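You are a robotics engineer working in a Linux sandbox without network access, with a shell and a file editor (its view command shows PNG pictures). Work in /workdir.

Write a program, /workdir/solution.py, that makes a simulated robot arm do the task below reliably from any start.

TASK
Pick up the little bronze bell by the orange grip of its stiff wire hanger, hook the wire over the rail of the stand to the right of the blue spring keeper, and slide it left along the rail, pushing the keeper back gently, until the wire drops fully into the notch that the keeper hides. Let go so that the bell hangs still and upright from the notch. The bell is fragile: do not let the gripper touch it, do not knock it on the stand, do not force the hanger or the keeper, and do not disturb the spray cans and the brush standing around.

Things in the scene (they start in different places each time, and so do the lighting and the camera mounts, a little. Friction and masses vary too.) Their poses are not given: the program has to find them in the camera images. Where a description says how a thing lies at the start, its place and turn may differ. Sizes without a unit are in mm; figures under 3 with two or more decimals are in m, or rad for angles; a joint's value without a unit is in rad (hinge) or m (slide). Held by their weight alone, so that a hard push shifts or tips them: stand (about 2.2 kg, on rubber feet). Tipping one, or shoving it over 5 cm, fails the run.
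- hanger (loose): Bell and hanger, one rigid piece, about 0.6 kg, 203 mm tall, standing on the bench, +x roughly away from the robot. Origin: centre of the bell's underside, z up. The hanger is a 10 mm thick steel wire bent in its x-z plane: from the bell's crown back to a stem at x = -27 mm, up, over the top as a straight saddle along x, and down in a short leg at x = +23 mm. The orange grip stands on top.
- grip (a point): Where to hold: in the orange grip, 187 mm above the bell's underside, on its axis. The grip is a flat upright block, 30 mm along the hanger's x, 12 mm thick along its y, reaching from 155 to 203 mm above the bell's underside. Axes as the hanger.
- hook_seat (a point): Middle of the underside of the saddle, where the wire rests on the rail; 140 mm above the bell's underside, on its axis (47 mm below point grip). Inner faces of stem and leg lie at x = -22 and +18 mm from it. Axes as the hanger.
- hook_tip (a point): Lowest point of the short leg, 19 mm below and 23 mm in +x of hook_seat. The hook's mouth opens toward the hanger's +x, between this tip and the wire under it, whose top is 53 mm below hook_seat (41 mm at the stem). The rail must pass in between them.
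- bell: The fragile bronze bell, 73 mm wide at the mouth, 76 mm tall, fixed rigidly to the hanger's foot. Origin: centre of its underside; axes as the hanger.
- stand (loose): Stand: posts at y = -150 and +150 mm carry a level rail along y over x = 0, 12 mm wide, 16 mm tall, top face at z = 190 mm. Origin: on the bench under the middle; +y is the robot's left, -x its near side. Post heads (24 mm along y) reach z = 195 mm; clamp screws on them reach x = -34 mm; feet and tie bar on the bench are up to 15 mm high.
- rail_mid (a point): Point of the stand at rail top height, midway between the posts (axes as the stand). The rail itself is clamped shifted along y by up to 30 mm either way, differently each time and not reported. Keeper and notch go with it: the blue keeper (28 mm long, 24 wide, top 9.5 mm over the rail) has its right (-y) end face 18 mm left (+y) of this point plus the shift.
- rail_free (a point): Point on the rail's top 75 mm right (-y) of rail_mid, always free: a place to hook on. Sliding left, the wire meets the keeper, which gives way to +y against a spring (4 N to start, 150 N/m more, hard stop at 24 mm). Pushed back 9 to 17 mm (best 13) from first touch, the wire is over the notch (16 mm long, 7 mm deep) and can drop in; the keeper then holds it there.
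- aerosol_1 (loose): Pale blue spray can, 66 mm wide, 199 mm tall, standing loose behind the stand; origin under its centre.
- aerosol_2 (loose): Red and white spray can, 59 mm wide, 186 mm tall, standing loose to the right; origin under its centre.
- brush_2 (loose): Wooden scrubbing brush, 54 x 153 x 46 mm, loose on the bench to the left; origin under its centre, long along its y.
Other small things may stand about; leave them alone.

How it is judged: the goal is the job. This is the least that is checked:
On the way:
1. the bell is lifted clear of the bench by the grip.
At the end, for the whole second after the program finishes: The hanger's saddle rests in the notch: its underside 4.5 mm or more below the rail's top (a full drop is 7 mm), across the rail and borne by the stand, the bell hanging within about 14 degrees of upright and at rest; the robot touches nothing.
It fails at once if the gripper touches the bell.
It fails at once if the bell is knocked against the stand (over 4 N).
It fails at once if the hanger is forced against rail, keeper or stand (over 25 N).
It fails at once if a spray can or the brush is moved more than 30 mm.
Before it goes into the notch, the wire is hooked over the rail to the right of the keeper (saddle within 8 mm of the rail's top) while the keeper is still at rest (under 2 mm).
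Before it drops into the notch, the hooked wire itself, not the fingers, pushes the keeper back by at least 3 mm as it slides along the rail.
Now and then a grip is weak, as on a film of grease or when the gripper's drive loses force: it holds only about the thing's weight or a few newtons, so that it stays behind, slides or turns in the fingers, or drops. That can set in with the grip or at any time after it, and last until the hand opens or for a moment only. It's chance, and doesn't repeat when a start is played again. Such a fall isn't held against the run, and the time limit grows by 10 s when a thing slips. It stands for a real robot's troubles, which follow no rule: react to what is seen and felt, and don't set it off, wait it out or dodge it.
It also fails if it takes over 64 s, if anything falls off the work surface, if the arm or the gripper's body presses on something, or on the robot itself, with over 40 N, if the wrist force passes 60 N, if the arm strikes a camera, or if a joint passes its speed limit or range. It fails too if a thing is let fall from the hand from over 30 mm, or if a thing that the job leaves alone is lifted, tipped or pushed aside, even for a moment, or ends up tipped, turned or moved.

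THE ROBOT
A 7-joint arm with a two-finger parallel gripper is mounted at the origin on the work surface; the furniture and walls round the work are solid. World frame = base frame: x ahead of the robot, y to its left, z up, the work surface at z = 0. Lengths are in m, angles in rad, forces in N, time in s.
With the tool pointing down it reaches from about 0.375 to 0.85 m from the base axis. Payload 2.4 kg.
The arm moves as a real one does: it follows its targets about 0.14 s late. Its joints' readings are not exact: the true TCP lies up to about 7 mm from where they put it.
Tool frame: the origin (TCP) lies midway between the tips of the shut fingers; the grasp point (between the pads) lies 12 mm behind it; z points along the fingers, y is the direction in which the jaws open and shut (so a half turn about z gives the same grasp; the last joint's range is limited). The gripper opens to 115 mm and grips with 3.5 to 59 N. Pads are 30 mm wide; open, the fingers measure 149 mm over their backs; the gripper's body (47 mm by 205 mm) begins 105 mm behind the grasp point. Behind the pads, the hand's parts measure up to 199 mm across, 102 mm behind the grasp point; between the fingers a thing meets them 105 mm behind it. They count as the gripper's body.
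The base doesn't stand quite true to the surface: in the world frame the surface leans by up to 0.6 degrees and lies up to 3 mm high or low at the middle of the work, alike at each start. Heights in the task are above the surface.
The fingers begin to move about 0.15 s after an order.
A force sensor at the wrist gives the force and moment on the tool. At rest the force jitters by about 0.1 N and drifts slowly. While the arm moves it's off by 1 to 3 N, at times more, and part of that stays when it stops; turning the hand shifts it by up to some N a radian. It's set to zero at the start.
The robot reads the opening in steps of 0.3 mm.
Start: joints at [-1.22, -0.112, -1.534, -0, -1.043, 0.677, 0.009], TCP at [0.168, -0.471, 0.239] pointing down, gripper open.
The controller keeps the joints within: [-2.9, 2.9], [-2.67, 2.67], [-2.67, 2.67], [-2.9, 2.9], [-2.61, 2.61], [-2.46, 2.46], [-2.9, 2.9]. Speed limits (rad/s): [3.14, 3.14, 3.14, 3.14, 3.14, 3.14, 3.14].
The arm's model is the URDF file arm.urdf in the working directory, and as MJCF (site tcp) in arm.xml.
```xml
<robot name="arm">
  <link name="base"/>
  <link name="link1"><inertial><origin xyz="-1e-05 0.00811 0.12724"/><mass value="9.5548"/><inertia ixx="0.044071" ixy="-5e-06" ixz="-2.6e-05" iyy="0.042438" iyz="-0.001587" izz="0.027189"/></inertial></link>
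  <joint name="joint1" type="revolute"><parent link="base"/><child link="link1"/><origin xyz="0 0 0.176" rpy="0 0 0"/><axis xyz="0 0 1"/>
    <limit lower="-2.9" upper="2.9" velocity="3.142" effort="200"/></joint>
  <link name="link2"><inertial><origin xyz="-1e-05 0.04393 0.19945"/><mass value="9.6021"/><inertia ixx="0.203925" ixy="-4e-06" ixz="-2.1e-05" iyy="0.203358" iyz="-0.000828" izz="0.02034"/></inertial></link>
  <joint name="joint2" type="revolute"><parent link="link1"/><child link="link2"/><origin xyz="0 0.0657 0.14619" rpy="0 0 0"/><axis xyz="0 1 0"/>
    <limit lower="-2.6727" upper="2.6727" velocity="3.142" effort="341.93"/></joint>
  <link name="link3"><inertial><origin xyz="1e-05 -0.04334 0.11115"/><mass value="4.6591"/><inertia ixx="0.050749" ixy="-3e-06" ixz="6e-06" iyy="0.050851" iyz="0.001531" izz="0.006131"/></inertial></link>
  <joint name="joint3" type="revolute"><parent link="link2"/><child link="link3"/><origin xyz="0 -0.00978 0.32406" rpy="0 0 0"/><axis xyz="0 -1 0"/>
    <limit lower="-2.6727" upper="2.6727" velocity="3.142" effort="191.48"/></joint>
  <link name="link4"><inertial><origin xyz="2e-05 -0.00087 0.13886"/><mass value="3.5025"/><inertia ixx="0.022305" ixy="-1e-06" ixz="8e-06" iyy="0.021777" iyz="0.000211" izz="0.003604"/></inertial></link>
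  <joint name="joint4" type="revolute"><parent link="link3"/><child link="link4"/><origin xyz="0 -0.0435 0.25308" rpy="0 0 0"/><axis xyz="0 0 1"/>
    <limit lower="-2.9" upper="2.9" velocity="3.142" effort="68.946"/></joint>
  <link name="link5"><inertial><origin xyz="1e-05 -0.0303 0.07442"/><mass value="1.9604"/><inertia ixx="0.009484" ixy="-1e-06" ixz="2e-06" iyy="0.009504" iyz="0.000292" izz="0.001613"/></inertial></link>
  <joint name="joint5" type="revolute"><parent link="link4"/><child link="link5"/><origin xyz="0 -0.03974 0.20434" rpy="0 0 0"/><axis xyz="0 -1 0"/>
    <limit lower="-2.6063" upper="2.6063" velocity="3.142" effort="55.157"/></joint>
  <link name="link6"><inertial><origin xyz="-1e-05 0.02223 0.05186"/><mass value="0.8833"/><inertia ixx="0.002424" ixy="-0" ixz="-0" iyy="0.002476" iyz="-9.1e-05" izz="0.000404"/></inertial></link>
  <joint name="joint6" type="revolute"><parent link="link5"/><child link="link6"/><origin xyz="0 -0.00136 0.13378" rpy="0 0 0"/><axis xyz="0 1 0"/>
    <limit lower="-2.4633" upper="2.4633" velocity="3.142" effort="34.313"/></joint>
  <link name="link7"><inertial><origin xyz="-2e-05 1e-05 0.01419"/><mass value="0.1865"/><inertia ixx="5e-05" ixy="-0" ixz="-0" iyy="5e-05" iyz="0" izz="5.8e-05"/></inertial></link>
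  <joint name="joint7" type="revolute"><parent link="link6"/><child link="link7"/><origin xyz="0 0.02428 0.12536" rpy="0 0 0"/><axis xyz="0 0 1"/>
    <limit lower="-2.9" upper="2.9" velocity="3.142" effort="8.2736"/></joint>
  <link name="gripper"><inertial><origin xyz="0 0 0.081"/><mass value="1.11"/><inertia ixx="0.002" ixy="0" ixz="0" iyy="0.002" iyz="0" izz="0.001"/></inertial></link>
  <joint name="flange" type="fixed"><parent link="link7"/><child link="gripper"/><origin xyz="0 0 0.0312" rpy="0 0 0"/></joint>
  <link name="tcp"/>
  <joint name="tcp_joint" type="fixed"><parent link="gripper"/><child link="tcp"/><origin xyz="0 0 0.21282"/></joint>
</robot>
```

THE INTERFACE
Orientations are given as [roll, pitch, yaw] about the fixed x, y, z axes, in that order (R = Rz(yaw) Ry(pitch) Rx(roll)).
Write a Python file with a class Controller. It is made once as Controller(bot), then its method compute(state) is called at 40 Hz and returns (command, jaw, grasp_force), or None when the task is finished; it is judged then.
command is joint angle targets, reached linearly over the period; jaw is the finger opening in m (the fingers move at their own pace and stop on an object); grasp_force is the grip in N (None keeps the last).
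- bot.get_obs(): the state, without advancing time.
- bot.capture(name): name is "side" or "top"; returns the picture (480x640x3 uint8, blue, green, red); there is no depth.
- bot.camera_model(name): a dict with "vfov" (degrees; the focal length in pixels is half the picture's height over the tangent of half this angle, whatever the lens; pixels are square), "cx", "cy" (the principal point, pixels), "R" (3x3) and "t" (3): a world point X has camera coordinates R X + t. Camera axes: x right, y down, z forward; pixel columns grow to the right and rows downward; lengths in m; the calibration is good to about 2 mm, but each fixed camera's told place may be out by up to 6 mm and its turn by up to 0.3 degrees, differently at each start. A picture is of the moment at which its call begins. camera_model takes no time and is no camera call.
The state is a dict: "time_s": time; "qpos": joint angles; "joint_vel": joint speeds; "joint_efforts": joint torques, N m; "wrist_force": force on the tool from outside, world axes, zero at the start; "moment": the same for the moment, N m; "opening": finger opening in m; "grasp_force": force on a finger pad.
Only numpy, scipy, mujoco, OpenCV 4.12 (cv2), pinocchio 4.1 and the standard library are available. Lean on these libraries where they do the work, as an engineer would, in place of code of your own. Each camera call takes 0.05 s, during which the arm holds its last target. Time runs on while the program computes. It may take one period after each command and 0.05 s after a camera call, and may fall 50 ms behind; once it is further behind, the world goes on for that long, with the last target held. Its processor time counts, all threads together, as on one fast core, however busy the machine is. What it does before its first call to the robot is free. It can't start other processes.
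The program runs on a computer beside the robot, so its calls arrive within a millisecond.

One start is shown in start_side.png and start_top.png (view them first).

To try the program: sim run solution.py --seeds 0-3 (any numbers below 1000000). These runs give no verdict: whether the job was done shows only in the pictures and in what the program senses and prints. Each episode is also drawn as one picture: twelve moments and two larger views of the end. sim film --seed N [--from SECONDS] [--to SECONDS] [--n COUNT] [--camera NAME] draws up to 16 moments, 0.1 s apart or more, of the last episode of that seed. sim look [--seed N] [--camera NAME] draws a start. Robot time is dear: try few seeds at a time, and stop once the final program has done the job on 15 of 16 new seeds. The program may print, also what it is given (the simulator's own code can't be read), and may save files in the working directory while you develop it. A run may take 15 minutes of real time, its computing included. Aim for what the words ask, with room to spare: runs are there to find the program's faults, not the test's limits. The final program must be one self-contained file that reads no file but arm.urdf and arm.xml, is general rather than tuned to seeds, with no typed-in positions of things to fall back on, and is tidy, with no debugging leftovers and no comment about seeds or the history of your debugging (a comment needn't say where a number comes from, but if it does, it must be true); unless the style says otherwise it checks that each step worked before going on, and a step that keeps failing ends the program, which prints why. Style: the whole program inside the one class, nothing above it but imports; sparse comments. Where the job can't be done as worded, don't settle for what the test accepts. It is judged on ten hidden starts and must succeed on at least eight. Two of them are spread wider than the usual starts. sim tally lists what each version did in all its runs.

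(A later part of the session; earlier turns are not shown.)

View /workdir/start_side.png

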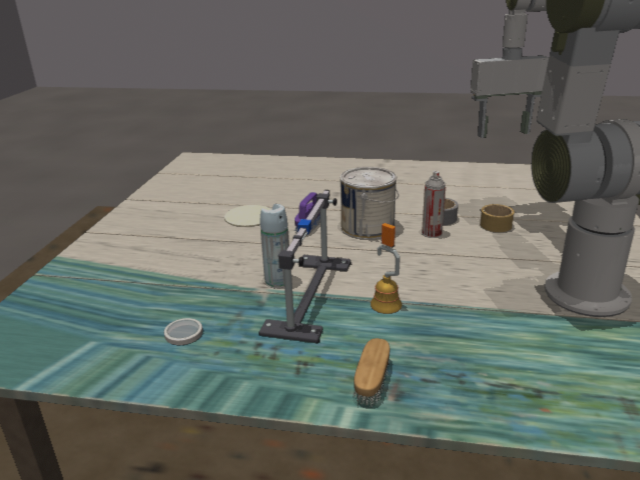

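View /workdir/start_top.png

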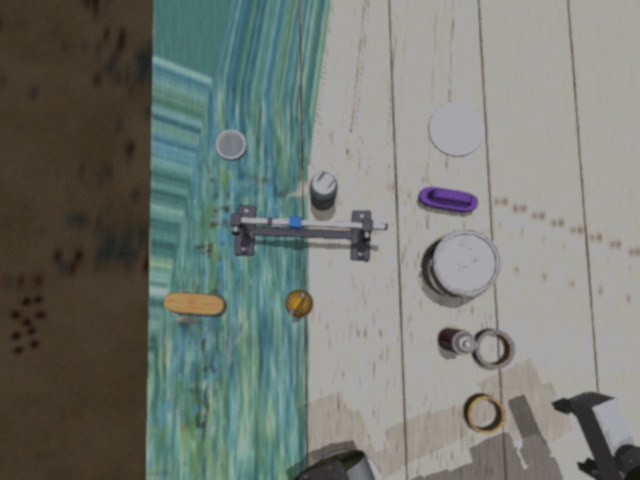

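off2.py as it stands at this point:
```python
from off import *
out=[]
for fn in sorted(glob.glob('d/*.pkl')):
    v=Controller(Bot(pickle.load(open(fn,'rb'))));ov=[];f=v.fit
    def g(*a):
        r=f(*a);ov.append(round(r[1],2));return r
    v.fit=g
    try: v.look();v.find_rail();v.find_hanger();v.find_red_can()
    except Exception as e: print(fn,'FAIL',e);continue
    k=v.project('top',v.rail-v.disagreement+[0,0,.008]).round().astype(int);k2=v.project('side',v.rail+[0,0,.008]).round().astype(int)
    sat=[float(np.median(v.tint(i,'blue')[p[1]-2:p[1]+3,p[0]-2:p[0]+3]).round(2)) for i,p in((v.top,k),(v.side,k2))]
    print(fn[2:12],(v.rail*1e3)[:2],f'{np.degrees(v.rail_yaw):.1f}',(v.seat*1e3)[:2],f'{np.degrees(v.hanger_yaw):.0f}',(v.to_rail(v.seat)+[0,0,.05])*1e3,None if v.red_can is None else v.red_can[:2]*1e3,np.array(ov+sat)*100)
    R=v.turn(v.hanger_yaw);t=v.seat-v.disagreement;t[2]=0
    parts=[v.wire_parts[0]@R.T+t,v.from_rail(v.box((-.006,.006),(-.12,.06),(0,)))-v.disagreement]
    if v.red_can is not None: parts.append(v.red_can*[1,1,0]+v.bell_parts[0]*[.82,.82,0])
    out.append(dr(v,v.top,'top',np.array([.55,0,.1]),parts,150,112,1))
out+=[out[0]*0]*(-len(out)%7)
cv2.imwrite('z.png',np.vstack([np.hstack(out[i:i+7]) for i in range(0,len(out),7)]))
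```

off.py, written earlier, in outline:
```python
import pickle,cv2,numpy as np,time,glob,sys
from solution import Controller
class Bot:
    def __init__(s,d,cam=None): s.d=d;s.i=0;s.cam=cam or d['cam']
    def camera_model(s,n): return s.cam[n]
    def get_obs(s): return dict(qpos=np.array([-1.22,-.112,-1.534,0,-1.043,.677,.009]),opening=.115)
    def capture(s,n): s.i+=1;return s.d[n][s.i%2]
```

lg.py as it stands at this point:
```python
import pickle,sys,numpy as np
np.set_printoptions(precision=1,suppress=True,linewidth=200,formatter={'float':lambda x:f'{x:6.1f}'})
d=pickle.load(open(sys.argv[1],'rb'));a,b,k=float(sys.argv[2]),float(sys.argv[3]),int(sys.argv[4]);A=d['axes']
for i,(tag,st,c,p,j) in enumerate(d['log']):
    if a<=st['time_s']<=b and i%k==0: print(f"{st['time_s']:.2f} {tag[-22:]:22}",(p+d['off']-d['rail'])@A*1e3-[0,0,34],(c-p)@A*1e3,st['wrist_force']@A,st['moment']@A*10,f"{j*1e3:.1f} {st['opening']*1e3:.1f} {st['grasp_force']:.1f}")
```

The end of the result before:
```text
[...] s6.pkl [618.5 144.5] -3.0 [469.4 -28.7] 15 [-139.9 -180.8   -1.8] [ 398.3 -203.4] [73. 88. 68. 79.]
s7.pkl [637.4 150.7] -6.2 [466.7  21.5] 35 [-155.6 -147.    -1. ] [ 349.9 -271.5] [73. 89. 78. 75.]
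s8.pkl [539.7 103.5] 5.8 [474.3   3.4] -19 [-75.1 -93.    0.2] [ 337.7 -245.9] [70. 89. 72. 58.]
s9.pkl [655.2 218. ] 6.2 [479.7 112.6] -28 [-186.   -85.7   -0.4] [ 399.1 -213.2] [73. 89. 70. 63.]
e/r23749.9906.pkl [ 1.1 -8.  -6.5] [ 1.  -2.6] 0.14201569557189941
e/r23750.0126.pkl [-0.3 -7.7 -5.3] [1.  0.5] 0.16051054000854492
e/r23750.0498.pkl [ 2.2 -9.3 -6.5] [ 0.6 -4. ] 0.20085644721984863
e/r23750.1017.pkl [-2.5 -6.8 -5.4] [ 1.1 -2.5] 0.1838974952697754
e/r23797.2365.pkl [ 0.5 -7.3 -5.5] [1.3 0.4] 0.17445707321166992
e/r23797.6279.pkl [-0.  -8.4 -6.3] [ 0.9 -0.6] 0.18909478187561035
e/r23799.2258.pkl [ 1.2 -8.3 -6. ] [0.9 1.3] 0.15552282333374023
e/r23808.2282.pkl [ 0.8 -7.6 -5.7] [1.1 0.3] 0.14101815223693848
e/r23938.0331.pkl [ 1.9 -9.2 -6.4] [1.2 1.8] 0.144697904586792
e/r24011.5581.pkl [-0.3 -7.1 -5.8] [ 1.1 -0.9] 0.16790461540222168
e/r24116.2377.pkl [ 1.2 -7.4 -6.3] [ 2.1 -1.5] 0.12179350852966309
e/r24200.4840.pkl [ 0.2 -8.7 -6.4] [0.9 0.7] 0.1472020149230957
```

```bash
cd /workdir; OMP_NUM_THREADS=1 python off2.py >/dev/null
mkinj(){ sed "s/COND/$2/;s/DUR/$3/g;s/MASK/$4/;s/JAW/${5:-None}/g" inj.py > i.py; echo "$6" >> i.py; python mk.py i.py; cp dev.py dev_$1.py; }
mkinj a "s.stage=='carrying' and z>.025 and x>-.09" .3 False .016; mkinj b "s.stage=='entering' and x>-.03" 99 False;  mkinj c "s.stage=='entering' and x>-.012" 99 False None "    def route_is_clear(s,r): return False"
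i=34; for k in a b c; do sim run dev_$k.py --seeds $i; i=$((i+1)); done
```

View /workdir/z.png

```text
seed 34: ran (17.73 s, 0.16 s of it while the program computed)
  peaks (forces smoothed over 0.04 s; joint_speed as a share of its limit): {'wrist_N': 7.73, 'joint_speed': 0.33}
  printed:
    /workdir/dev_a.py:704: SyntaxWarning: "is" with 'float' literal. Did you mean "=="?
      if r and s.t0 and not s.over: return r[0],(r[1] if .016 is None or r[1]>0 else .016),3.5
    /workdir/e/r24518.9622.pkl
    0.0 seat [-99.1 -43.3 -52.2] lean 0.0 still 0 yaw 2 rail 3 ov 0.90 [613.1  38.7 188.3] [ 0.9  0.  -1.7]
    weak from 11.3 [-90.  -44.7  30.2]
    11.3 s: the fingers are not holding firmly
    Stopped: no upright bell is in sight
seed 34 drawn, picture: /workdir/pics/film_75_34.png
1 run
seed 35: ran (52.93 s, 0.53 s of it while the program computed)
  peaks (forces smoothed over 0.04 s; joint_speed as a share of its limit): {'wrist_N': 8.81, 'joint_speed': 0.33}
  printed:
    /workdir/e/r24561.9894.pkl
    0.0 seat [-247.  -141.1  -50.2] lean 0.0 still 0 yaw -15 rail 10 ov 0.87 [637.9 110.1 183.7] [ 0.1  0.  -6.3]
    13.2 held ov 0.90 pitch -0.2 W 5.3 hand [1.  0.5] off [-1.2  0.5 -2.6] zg 170.1 guess [-65.1 -46.9  26.7]
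       seen [-65.9 -46.7  26.3]
    weak from 14.5 [-29.  -47.3  27.6]
    14.5 s: the fingers are not holding firmly
    22.7 seat [-63.7 -43.6 -51. ] lean 0.0 still 0 yaw 11 rail 10 ov 0.87 [637.9 110.1 183.7] [ 0.1  0.  -6.3]
    32.8 held ov 0.91 pitch 0.1 W 5.5 hand [1.  0.5] off [-2.5  2.2 -1.1] zg 167.8 guess [-65.  -47.1  27.2]
       seen [-64.3 -47.2  27.4]
    47.0 slide F [-1.  -6.2 -1.1] [0.7 0.5 7.3] end [-0.6 -3.3  7.2] touch y -19.7 push 13.1 end 10.6 drop 7.0
    51.3 seat [-1.1 -8.3 -5.7] lean 1.1 still 0 yaw 14 rail 10 ov 0.86 [637.9 110.1 183.7] [ 0.1  0.  -6.3]
    The bell hangs still in the notch.
seed 35 drawn, picture: /workdir/pics/film_76_35.png
1 run
seed 36: ran (48.13 s, 0.28 s of it while the program computed)
  peaks (forces smoothed over 0.04 s; joint_speed as a share of its limit): {'wrist_N': 8.98, 'joint_speed': 0.33}
  printed:
    /workdir/e/r24633.7371.pkl
    0.0 seat [-182.8 -107.6  -51.1] lean 0.0 still 0 yaw -17 rail -2 ov 0.89 [710.9  83.3 191.8] [4.5 0.  1.8]
    14.8 held ov 0.92 pitch -0.4 W 6.5 hand [ 0. -3.] off [ 2.  -1.7  6.4] zg 168.2 guess [-64.8 -46.9  27.4]
       seen [-64.4 -46.9  27.3]
    weak from 16.5 [-11.4 -47.3  26.2]
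    16.5 s: the fingers are not holding firmly
    21.9 seat [ -5.4 -45.   -0.4] lean 1.0 still 0 yaw -1 rail -2 ov 0.87 [710.9  83.3 191.8] [4.5 0.  1.8]
    30.4 held ov 0.92 pitch -1.8 W 6.4 hand [ 0.  -3.5] off [0.7 0.3 7.1] zg 218.3 guess [ -5.4 -47.6   3.8]
       seen [ -3.9 -47.5   2.5]
    42.2 slide F [-1.6 -6.4 -0.4] [0.4 0.4 7.8] end [-1.4 -3.6  2.8] touch y -20.1 push 13.5 end 10.7 drop 6.9
    46.5 seat [-0.9 -8.1 -6. ] lean 1.2 still 0 yaw 0 rail -2 ov 0.87 [710.9  83.3 191.8] [4.5 0.  1.8]
    The bell hangs still in the notch.
seed 36 drawn, picture: /workdir/pics/film_77_36.png
1 run
```

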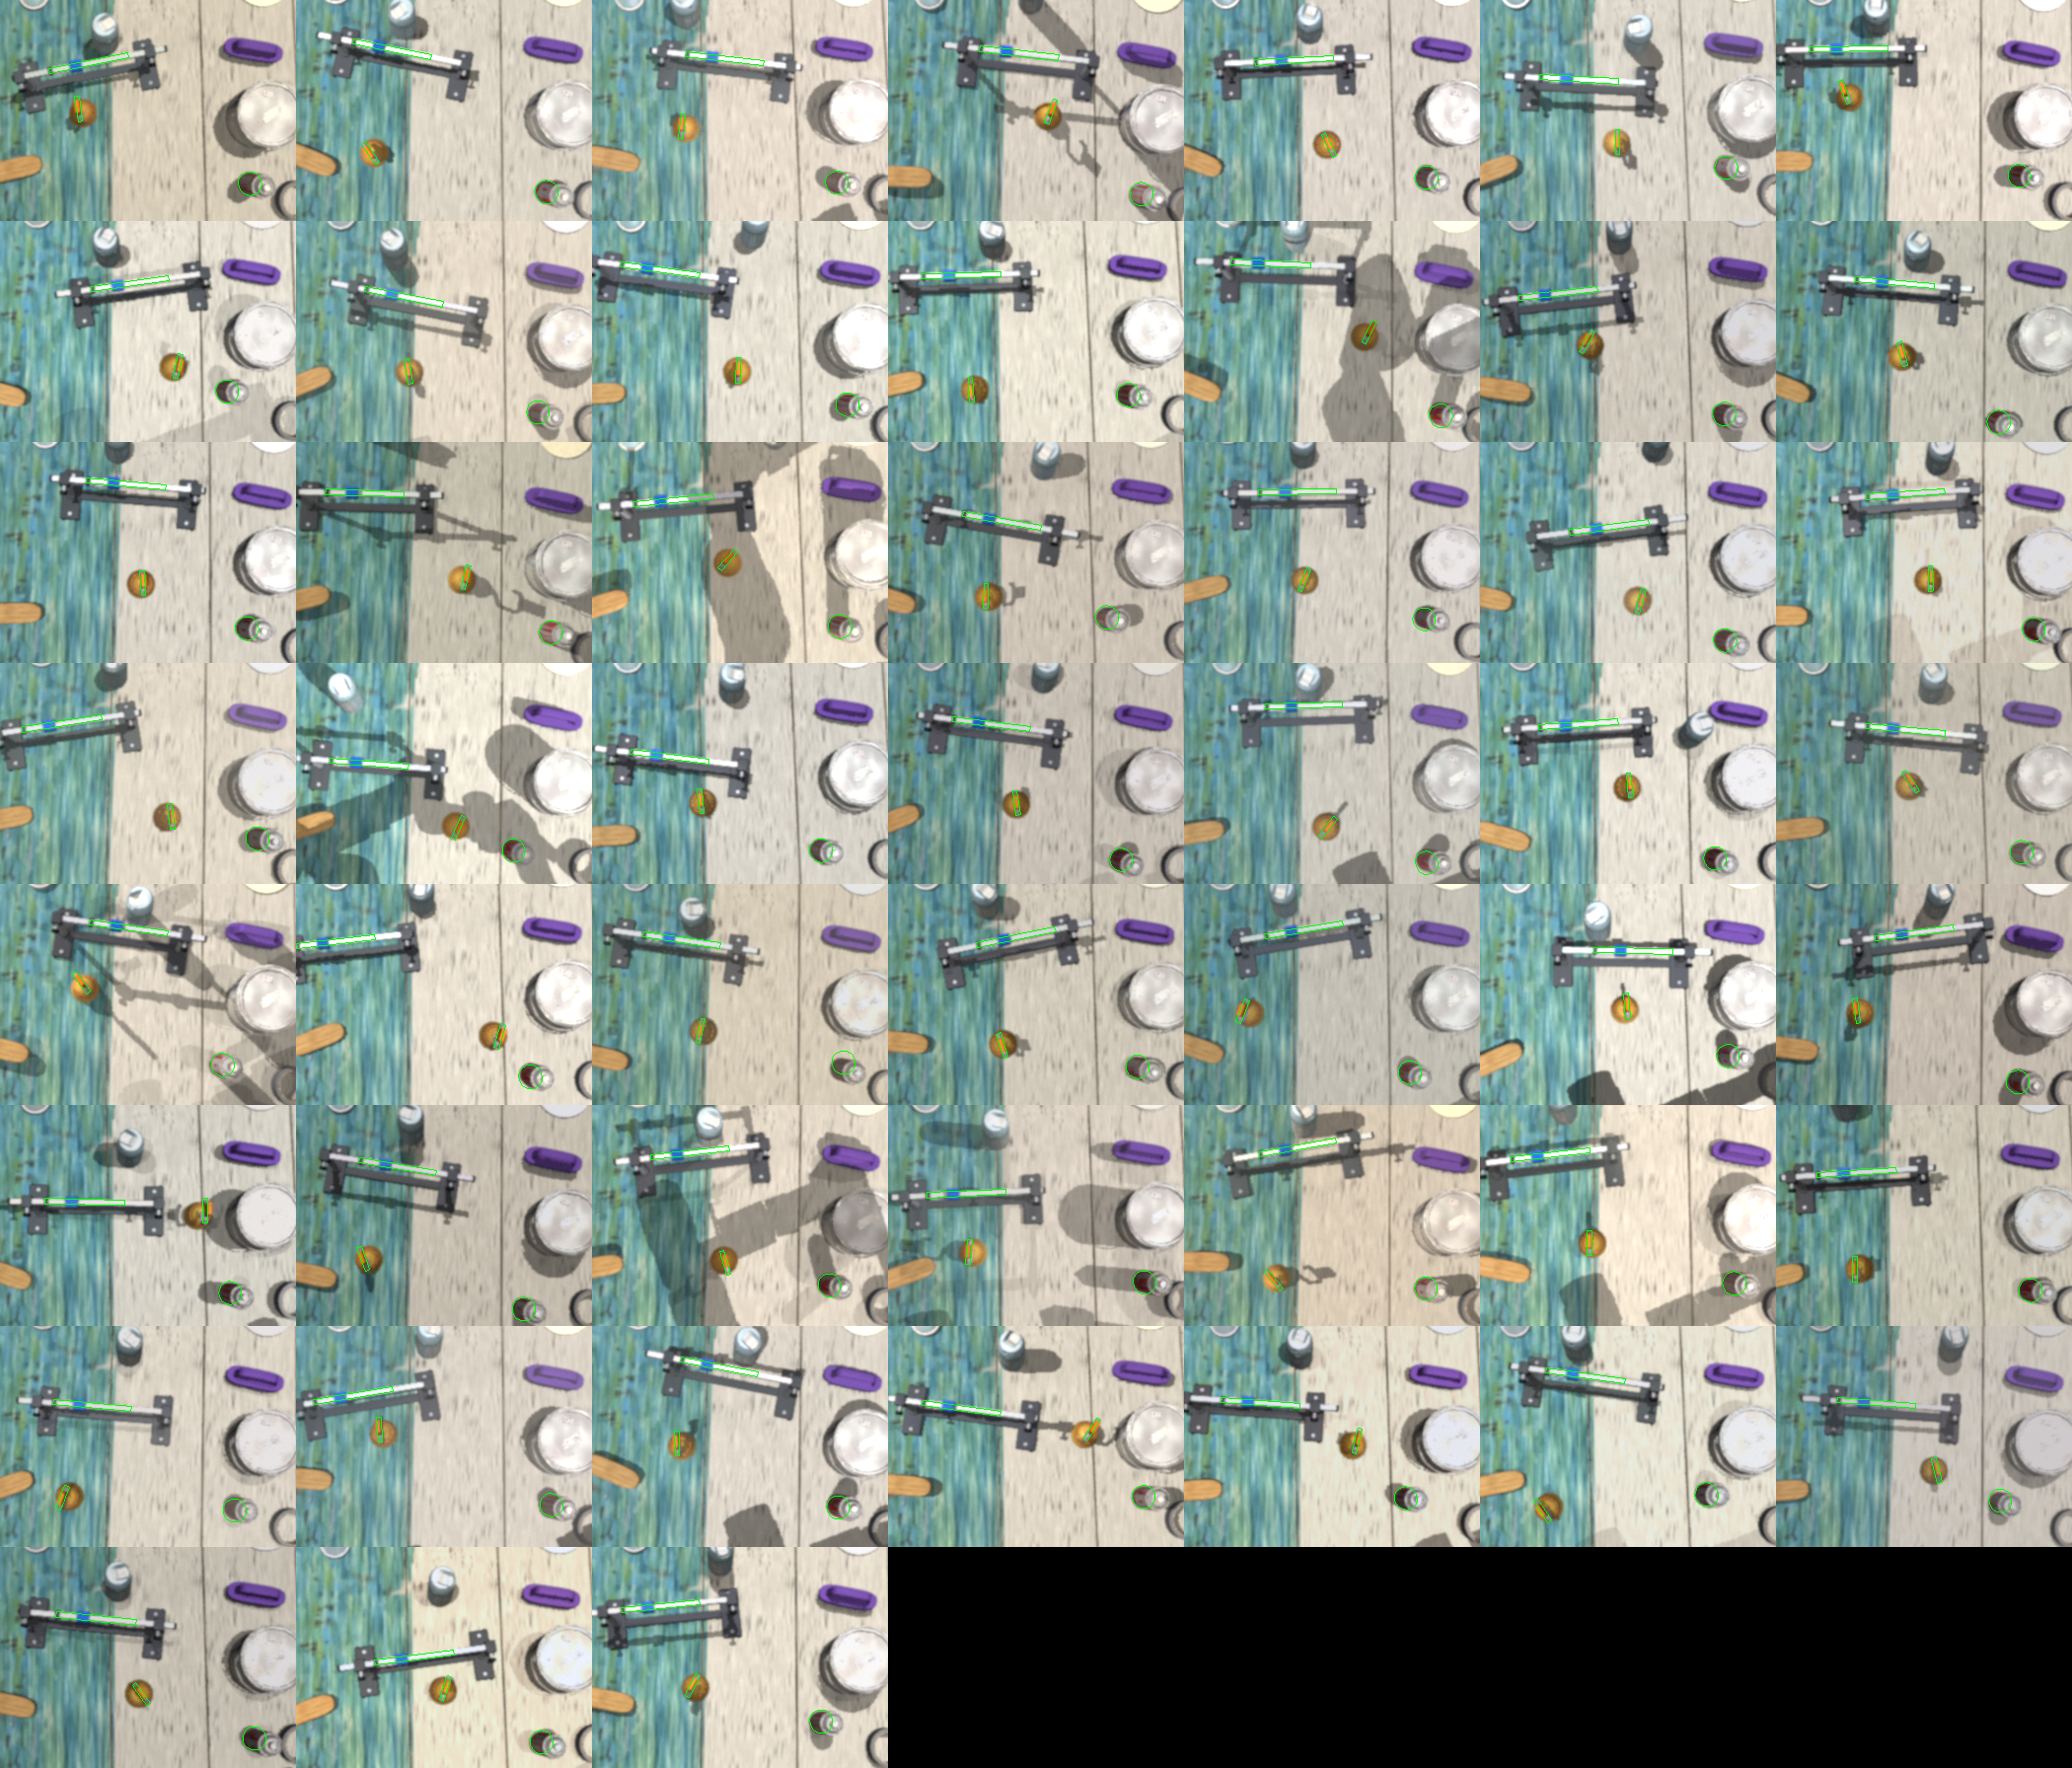

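```bash
cd /workdir; cat > can.py <<'E'
from off import *
out=[]
F=sorted(glob.glob('d/*.pkl'))
for i in (0,1,25,28,30,33,37,44,47,31):
    v=Controller(Bot(pickle.load(open(F[i],'rb'))));v.look();v.find_rail()
    g=np.stack(np.meshgrid(np.arange(.06,-.14,-.0005),np.arange(.14,-.05,-.0005)),-1)
    P=v.from_rail(np.dstack([g[...,1],g[...,0],np.full(g.shape[:2],-.03)]))-v.disagreement
    im=np.clip(cv2.remap(v.top,v.project('top',P).astype(np.float32),None,cv2.INTER_CUBIC)*330,0,255).astype(np.uint8)
    for y in(-.047,-.006): cv2.circle(im,(int((.06-y)*2000),280),73,(0,255,0))
    out.append(im)
cv2.imwrite('z.png',np.vstack([np.hstack(out[:5]),np.hstack(out[5:])]))
E
python can.py; sim film --seed 34 --from 11.1 --to 13 --n 12
```

View /workdir/z.png

View /workdir/pics/film_75_34.png

```text
picture: /workdir/pics/part_0_34.png
```

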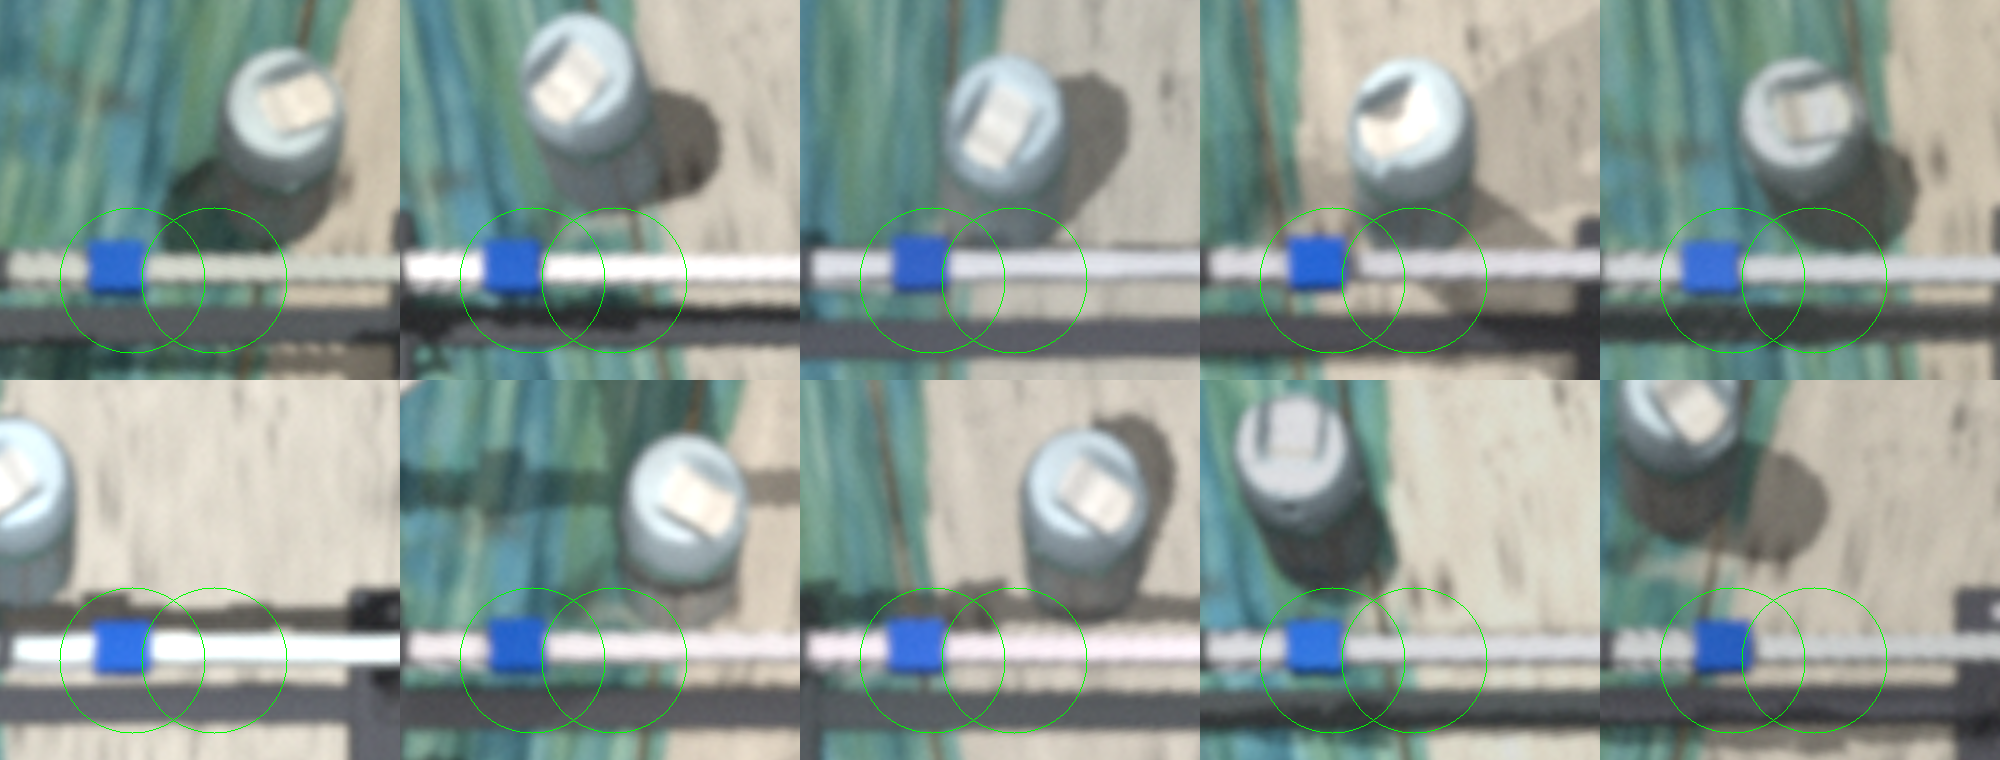

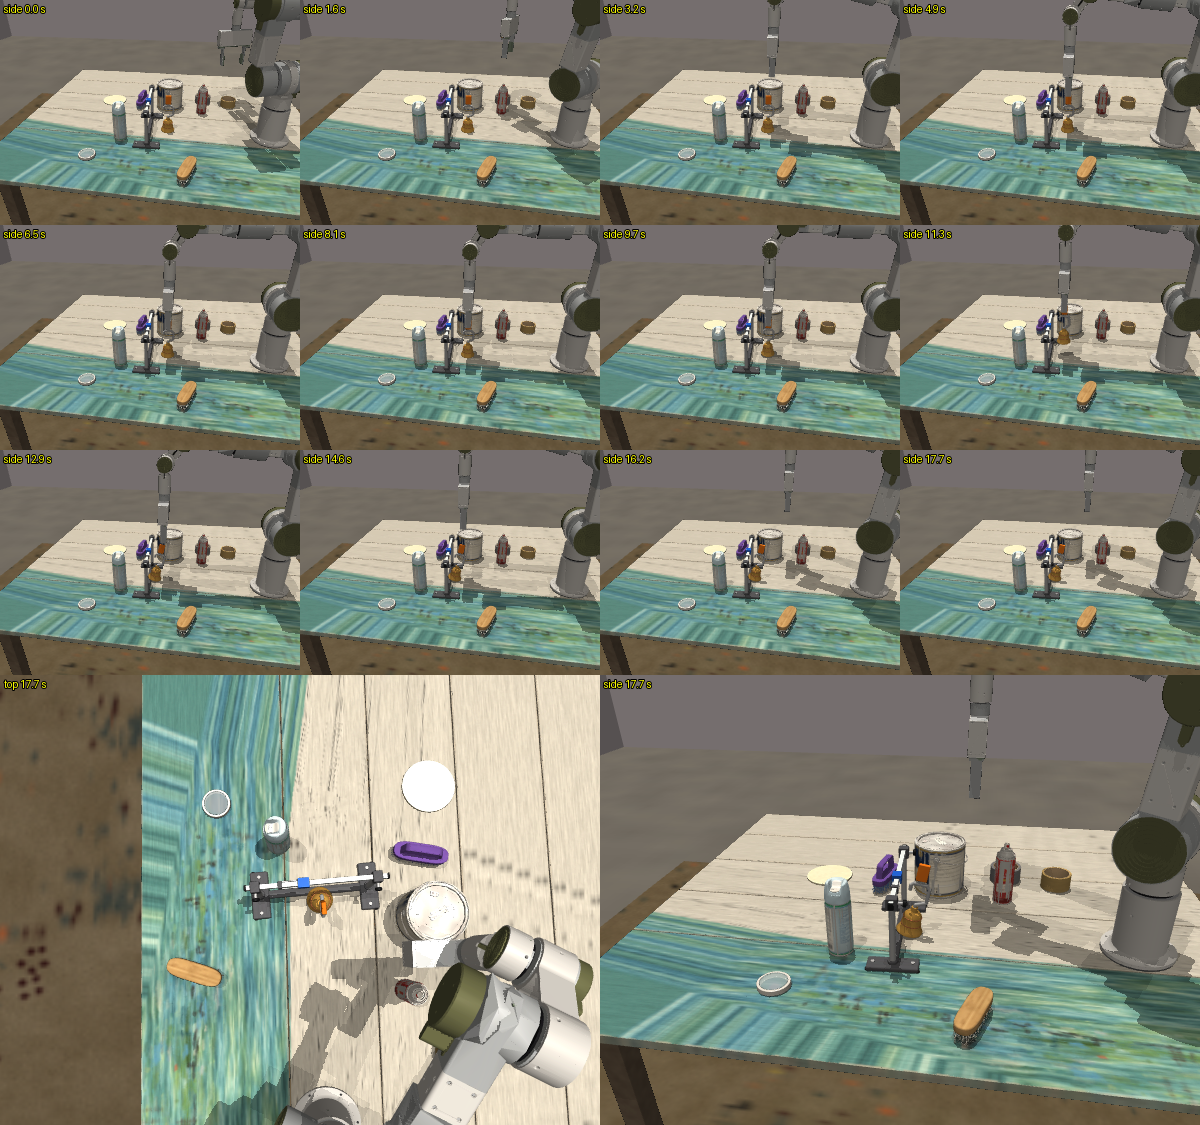

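View /workdir/pics/part_0_34.png

```bash
cd /workdir; python lg.py e/r24518.9622.pkl 10.9 13.5 3
```

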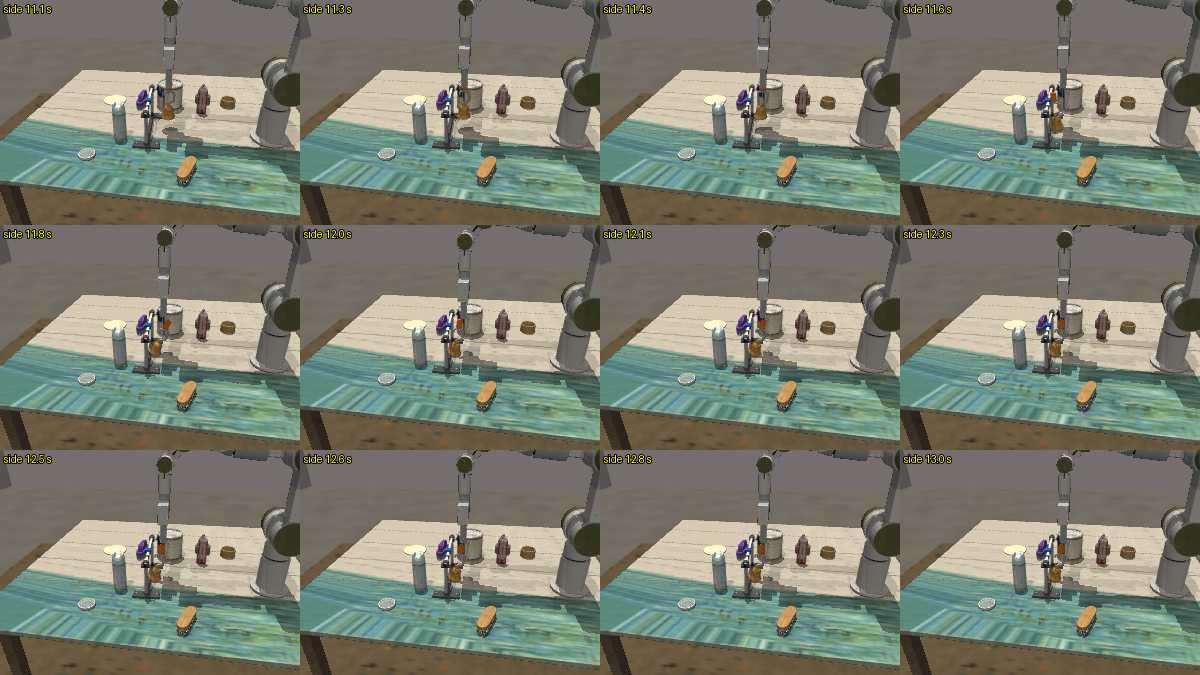

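```text
10.96 g/lift_and_carry/glide [ -98.4  -44.2   26.8] [  -0.4    0.1    0.2] [   0.9   -0.1   -5.4] [   0.2   -0.3    0.2] 0.0 11.9 45.0
11.03 g/lift_and_carry/glide [ -99.3  -44.1   26.8] [   5.4   -0.4    0.2] [   0.0   -0.0   -6.2] [   0.3    0.2    0.1] 0.0 11.9 45.0
11.11 g/lift_and_carry/glide [ -99.7  -44.0   27.4] [  16.2   -1.4   -0.4] [  -0.2   -0.2   -7.0] [   0.4    1.2    0.1] 0.0 11.9 45.0
11.18 g/lift_and_carry/glide [ -96.6  -44.2   29.8] [  24.2   -2.2   -2.8] [  -2.8    0.2   -4.9] [   1.0    6.0    0.1] 0.0 11.9 45.0
11.26 g/lift_and_carry/glide [ -85.5  -45.0   29.9] [  19.5   -1.9   -2.9] [  -0.9    1.4   -5.3] [   0.0    0.3    0.0] 0.0 11.9 45.0
11.33 put_down/wait          [ -74.2  -45.6   28.3] [   0.3   -0.1    1.1] [   2.0    0.1   -5.7] [   1.2   -2.0    0.1] 0.0 11.9 3.5
11.41 put_down/wait          [ -71.5  -46.0   26.1] [  -2.5    0.3    3.3] [   3.2   -0.4   -8.0] [  -1.0   -3.9    0.1] 0.0 11.9 3.5
11.48 put_down/glide/wait    [ -72.0  -45.6   29.8] [  -2.0   -0.1   -1.8] [   0.8    1.1    0.6] [   0.8   -0.8    0.1] 0.0 15.0 0.0
11.56 put_down/glide/wait    [ -73.4  -46.2   30.1] [  -0.5    0.5   -9.3] [  -1.9   -0.3   -0.7] [  -0.1    2.2    0.1] 0.0 15.8 0.0
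11.63 put_down/glide/wait    [ -72.3  -46.0   29.2] [  -1.6    0.3  -20.8] [   1.4    0.0    0.4] [   0.6   -1.1    0.1] 0.0 15.8 0.0
11.71 put_down/glide/wait    [ -72.2  -46.3   24.6] [  -1.7    0.6  -29.5] [   0.7   -0.5    1.9] [   0.1   -0.1    0.1] 0.0 16.1 0.0
11.78 put_down/glide/wait    [ -73.2  -45.9   11.7] [  -0.8    0.2  -25.7] [   0.9    0.3   -0.8] [   0.5   -0.3    0.1] 0.0 13.3 0.0
11.86 let_go                 [ -75.4  -45.9   -1.7] [   1.5    0.2    0.0] [   0.3   -0.3   -1.7] [   0.3    0.5    0.1] 3.8 5.4 0.0
11.93 let_go                 [ -76.0  -45.7  -10.3] [   2.1   -0.0    8.6] [   2.1   -0.4   -3.1] [   0.2   -1.6    0.1] 4.9 1.1 0.0
12.01 let_go                 [ -75.9  -46.0   -9.0] [   2.0    0.3    7.3] [   0.2   -0.8   -1.9] [  -0.0   -0.0    0.1] 6.0 0.6 0.0
12.08 let_go                 [ -72.4  -46.0   -3.0] [  -1.5    0.3    1.3] [   1.0   -0.1    1.1] [   0.5   -0.7    0.2] 7.1 3.4 0.0
12.16 let_go                 [ -72.8  -46.2   -2.3] [  -1.1    0.4    0.6] [   0.4   -0.0   -0.4] [   0.2    0.1    0.1] 8.3 4.8 0.0
12.23 let_go                 [ -73.4  -45.9   -2.3] [  -0.5    0.2    0.6] [   0.0    0.0   -0.8] [   0.6    0.3    0.1] 9.4 6.2 0.0
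12.31 let_go                 [ -72.9  -46.1   -1.6] [  -1.0    0.4   -0.1] [   0.5   -0.4   -0.4] [   0.2   -0.1    0.1] 10.5 7.4 0.0
12.38 let_go                 [ -73.0  -46.0   -1.5] [  -1.0    0.3   -0.2] [   0.5   -0.2   -0.6] [   0.5    0.1    0.1] 11.6 8.5 0.0
12.46 let_go                 [ -73.3  -46.1   -1.3] [  -0.7    0.3   -0.3] [   0.3   -0.2   -0.5] [   0.3    0.1    0.1] 12.8 9.6 0.0
12.53 let_go                 [ -73.4  -46.0   -1.2] [  -0.5    0.3   -0.5] [   0.4   -0.1   -0.4] [   0.4    0.1    0.1] 13.9 10.8 0.0
12.61 let_go                 [ -73.5  -46.0   -1.2] [  -0.4    0.3   -0.4] [   0.3   -0.2   -0.3] [   0.3    0.0    0.2] 15.0 11.9 0.0
12.68 let_go                 [ -73.6  -46.0   -1.5] [  -0.3    0.3   -0.2] [   0.5   -0.1   -0.4] [   0.4    0.1    0.1] 16.1 13.0 0.0
12.76 let_go                 [ -73.8  -46.0   -1.7] [  -0.2    0.3   -0.0] [   0.3   -0.2   -0.5] [   0.4    0.0   -0.0] 17.3 14.1 0.0
12.83 let_go                 [ -73.8  -46.0   -1.7] [  -0.1    0.3    0.0] [   0.4   -0.0   -0.5] [   0.4    0.0    0.0] 18.4 15.3 0.0
12.91 let_go                 [ -73.8  -46.0   -1.7] [  -0.1    0.3    0.1] [   0.4   -0.1   -0.7] [   0.4    0.1    0.1] 19.5 16.4 0.0
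12.98 let_go                 [ -73.9  -46.0   -1.8] [  -0.1    0.3    0.1] [   0.5   -0.2   -0.6] [   0.3    0.1    0.1] 20.6 17.5 0.0
13.06 let_go                 [ -73.9  -46.0   -1.7] [   0.0    0.3    0.1] [   0.4   -0.1   -0.3] [   0.4    0.0    0.1] 21.8 18.7 0.0
13.13 let_go                 [ -74.1  -46.0   -1.8] [   0.1    0.3    0.1] [   0.4   -0.1   -0.7] [   0.4    0.1    0.1] 22.9 19.8 0.0
13.21 let_go                 [ -74.1  -46.0   -1.8] [   0.1    0.3    0.1] [   0.5   -0.2   -0.5] [   0.4    0.2    0.1] 24.0 20.9 0.0
13.28 let_go                 [ -74.0  -46.0   -1.7] [   0.1    0.3    0.1] [   0.4    0.1   -0.6] [   0.4    0.0    0.0] 25.1 22.1 0.0
13.36 let_go                 [ -74.1  -46.0   -1.8] [   0.1    0.3    0.1] [   0.2    0.1   -0.4] [   0.4    0.1    0.1] 26.3 23.2 0.0
13.43 let_go                 [ -74.0  -46.0   -1.7] [   0.1    0.3   -0.0] [   0.3   -0.1   -0.6] [   0.4    0.2    0.1] 27.4 24.3 0.0
```

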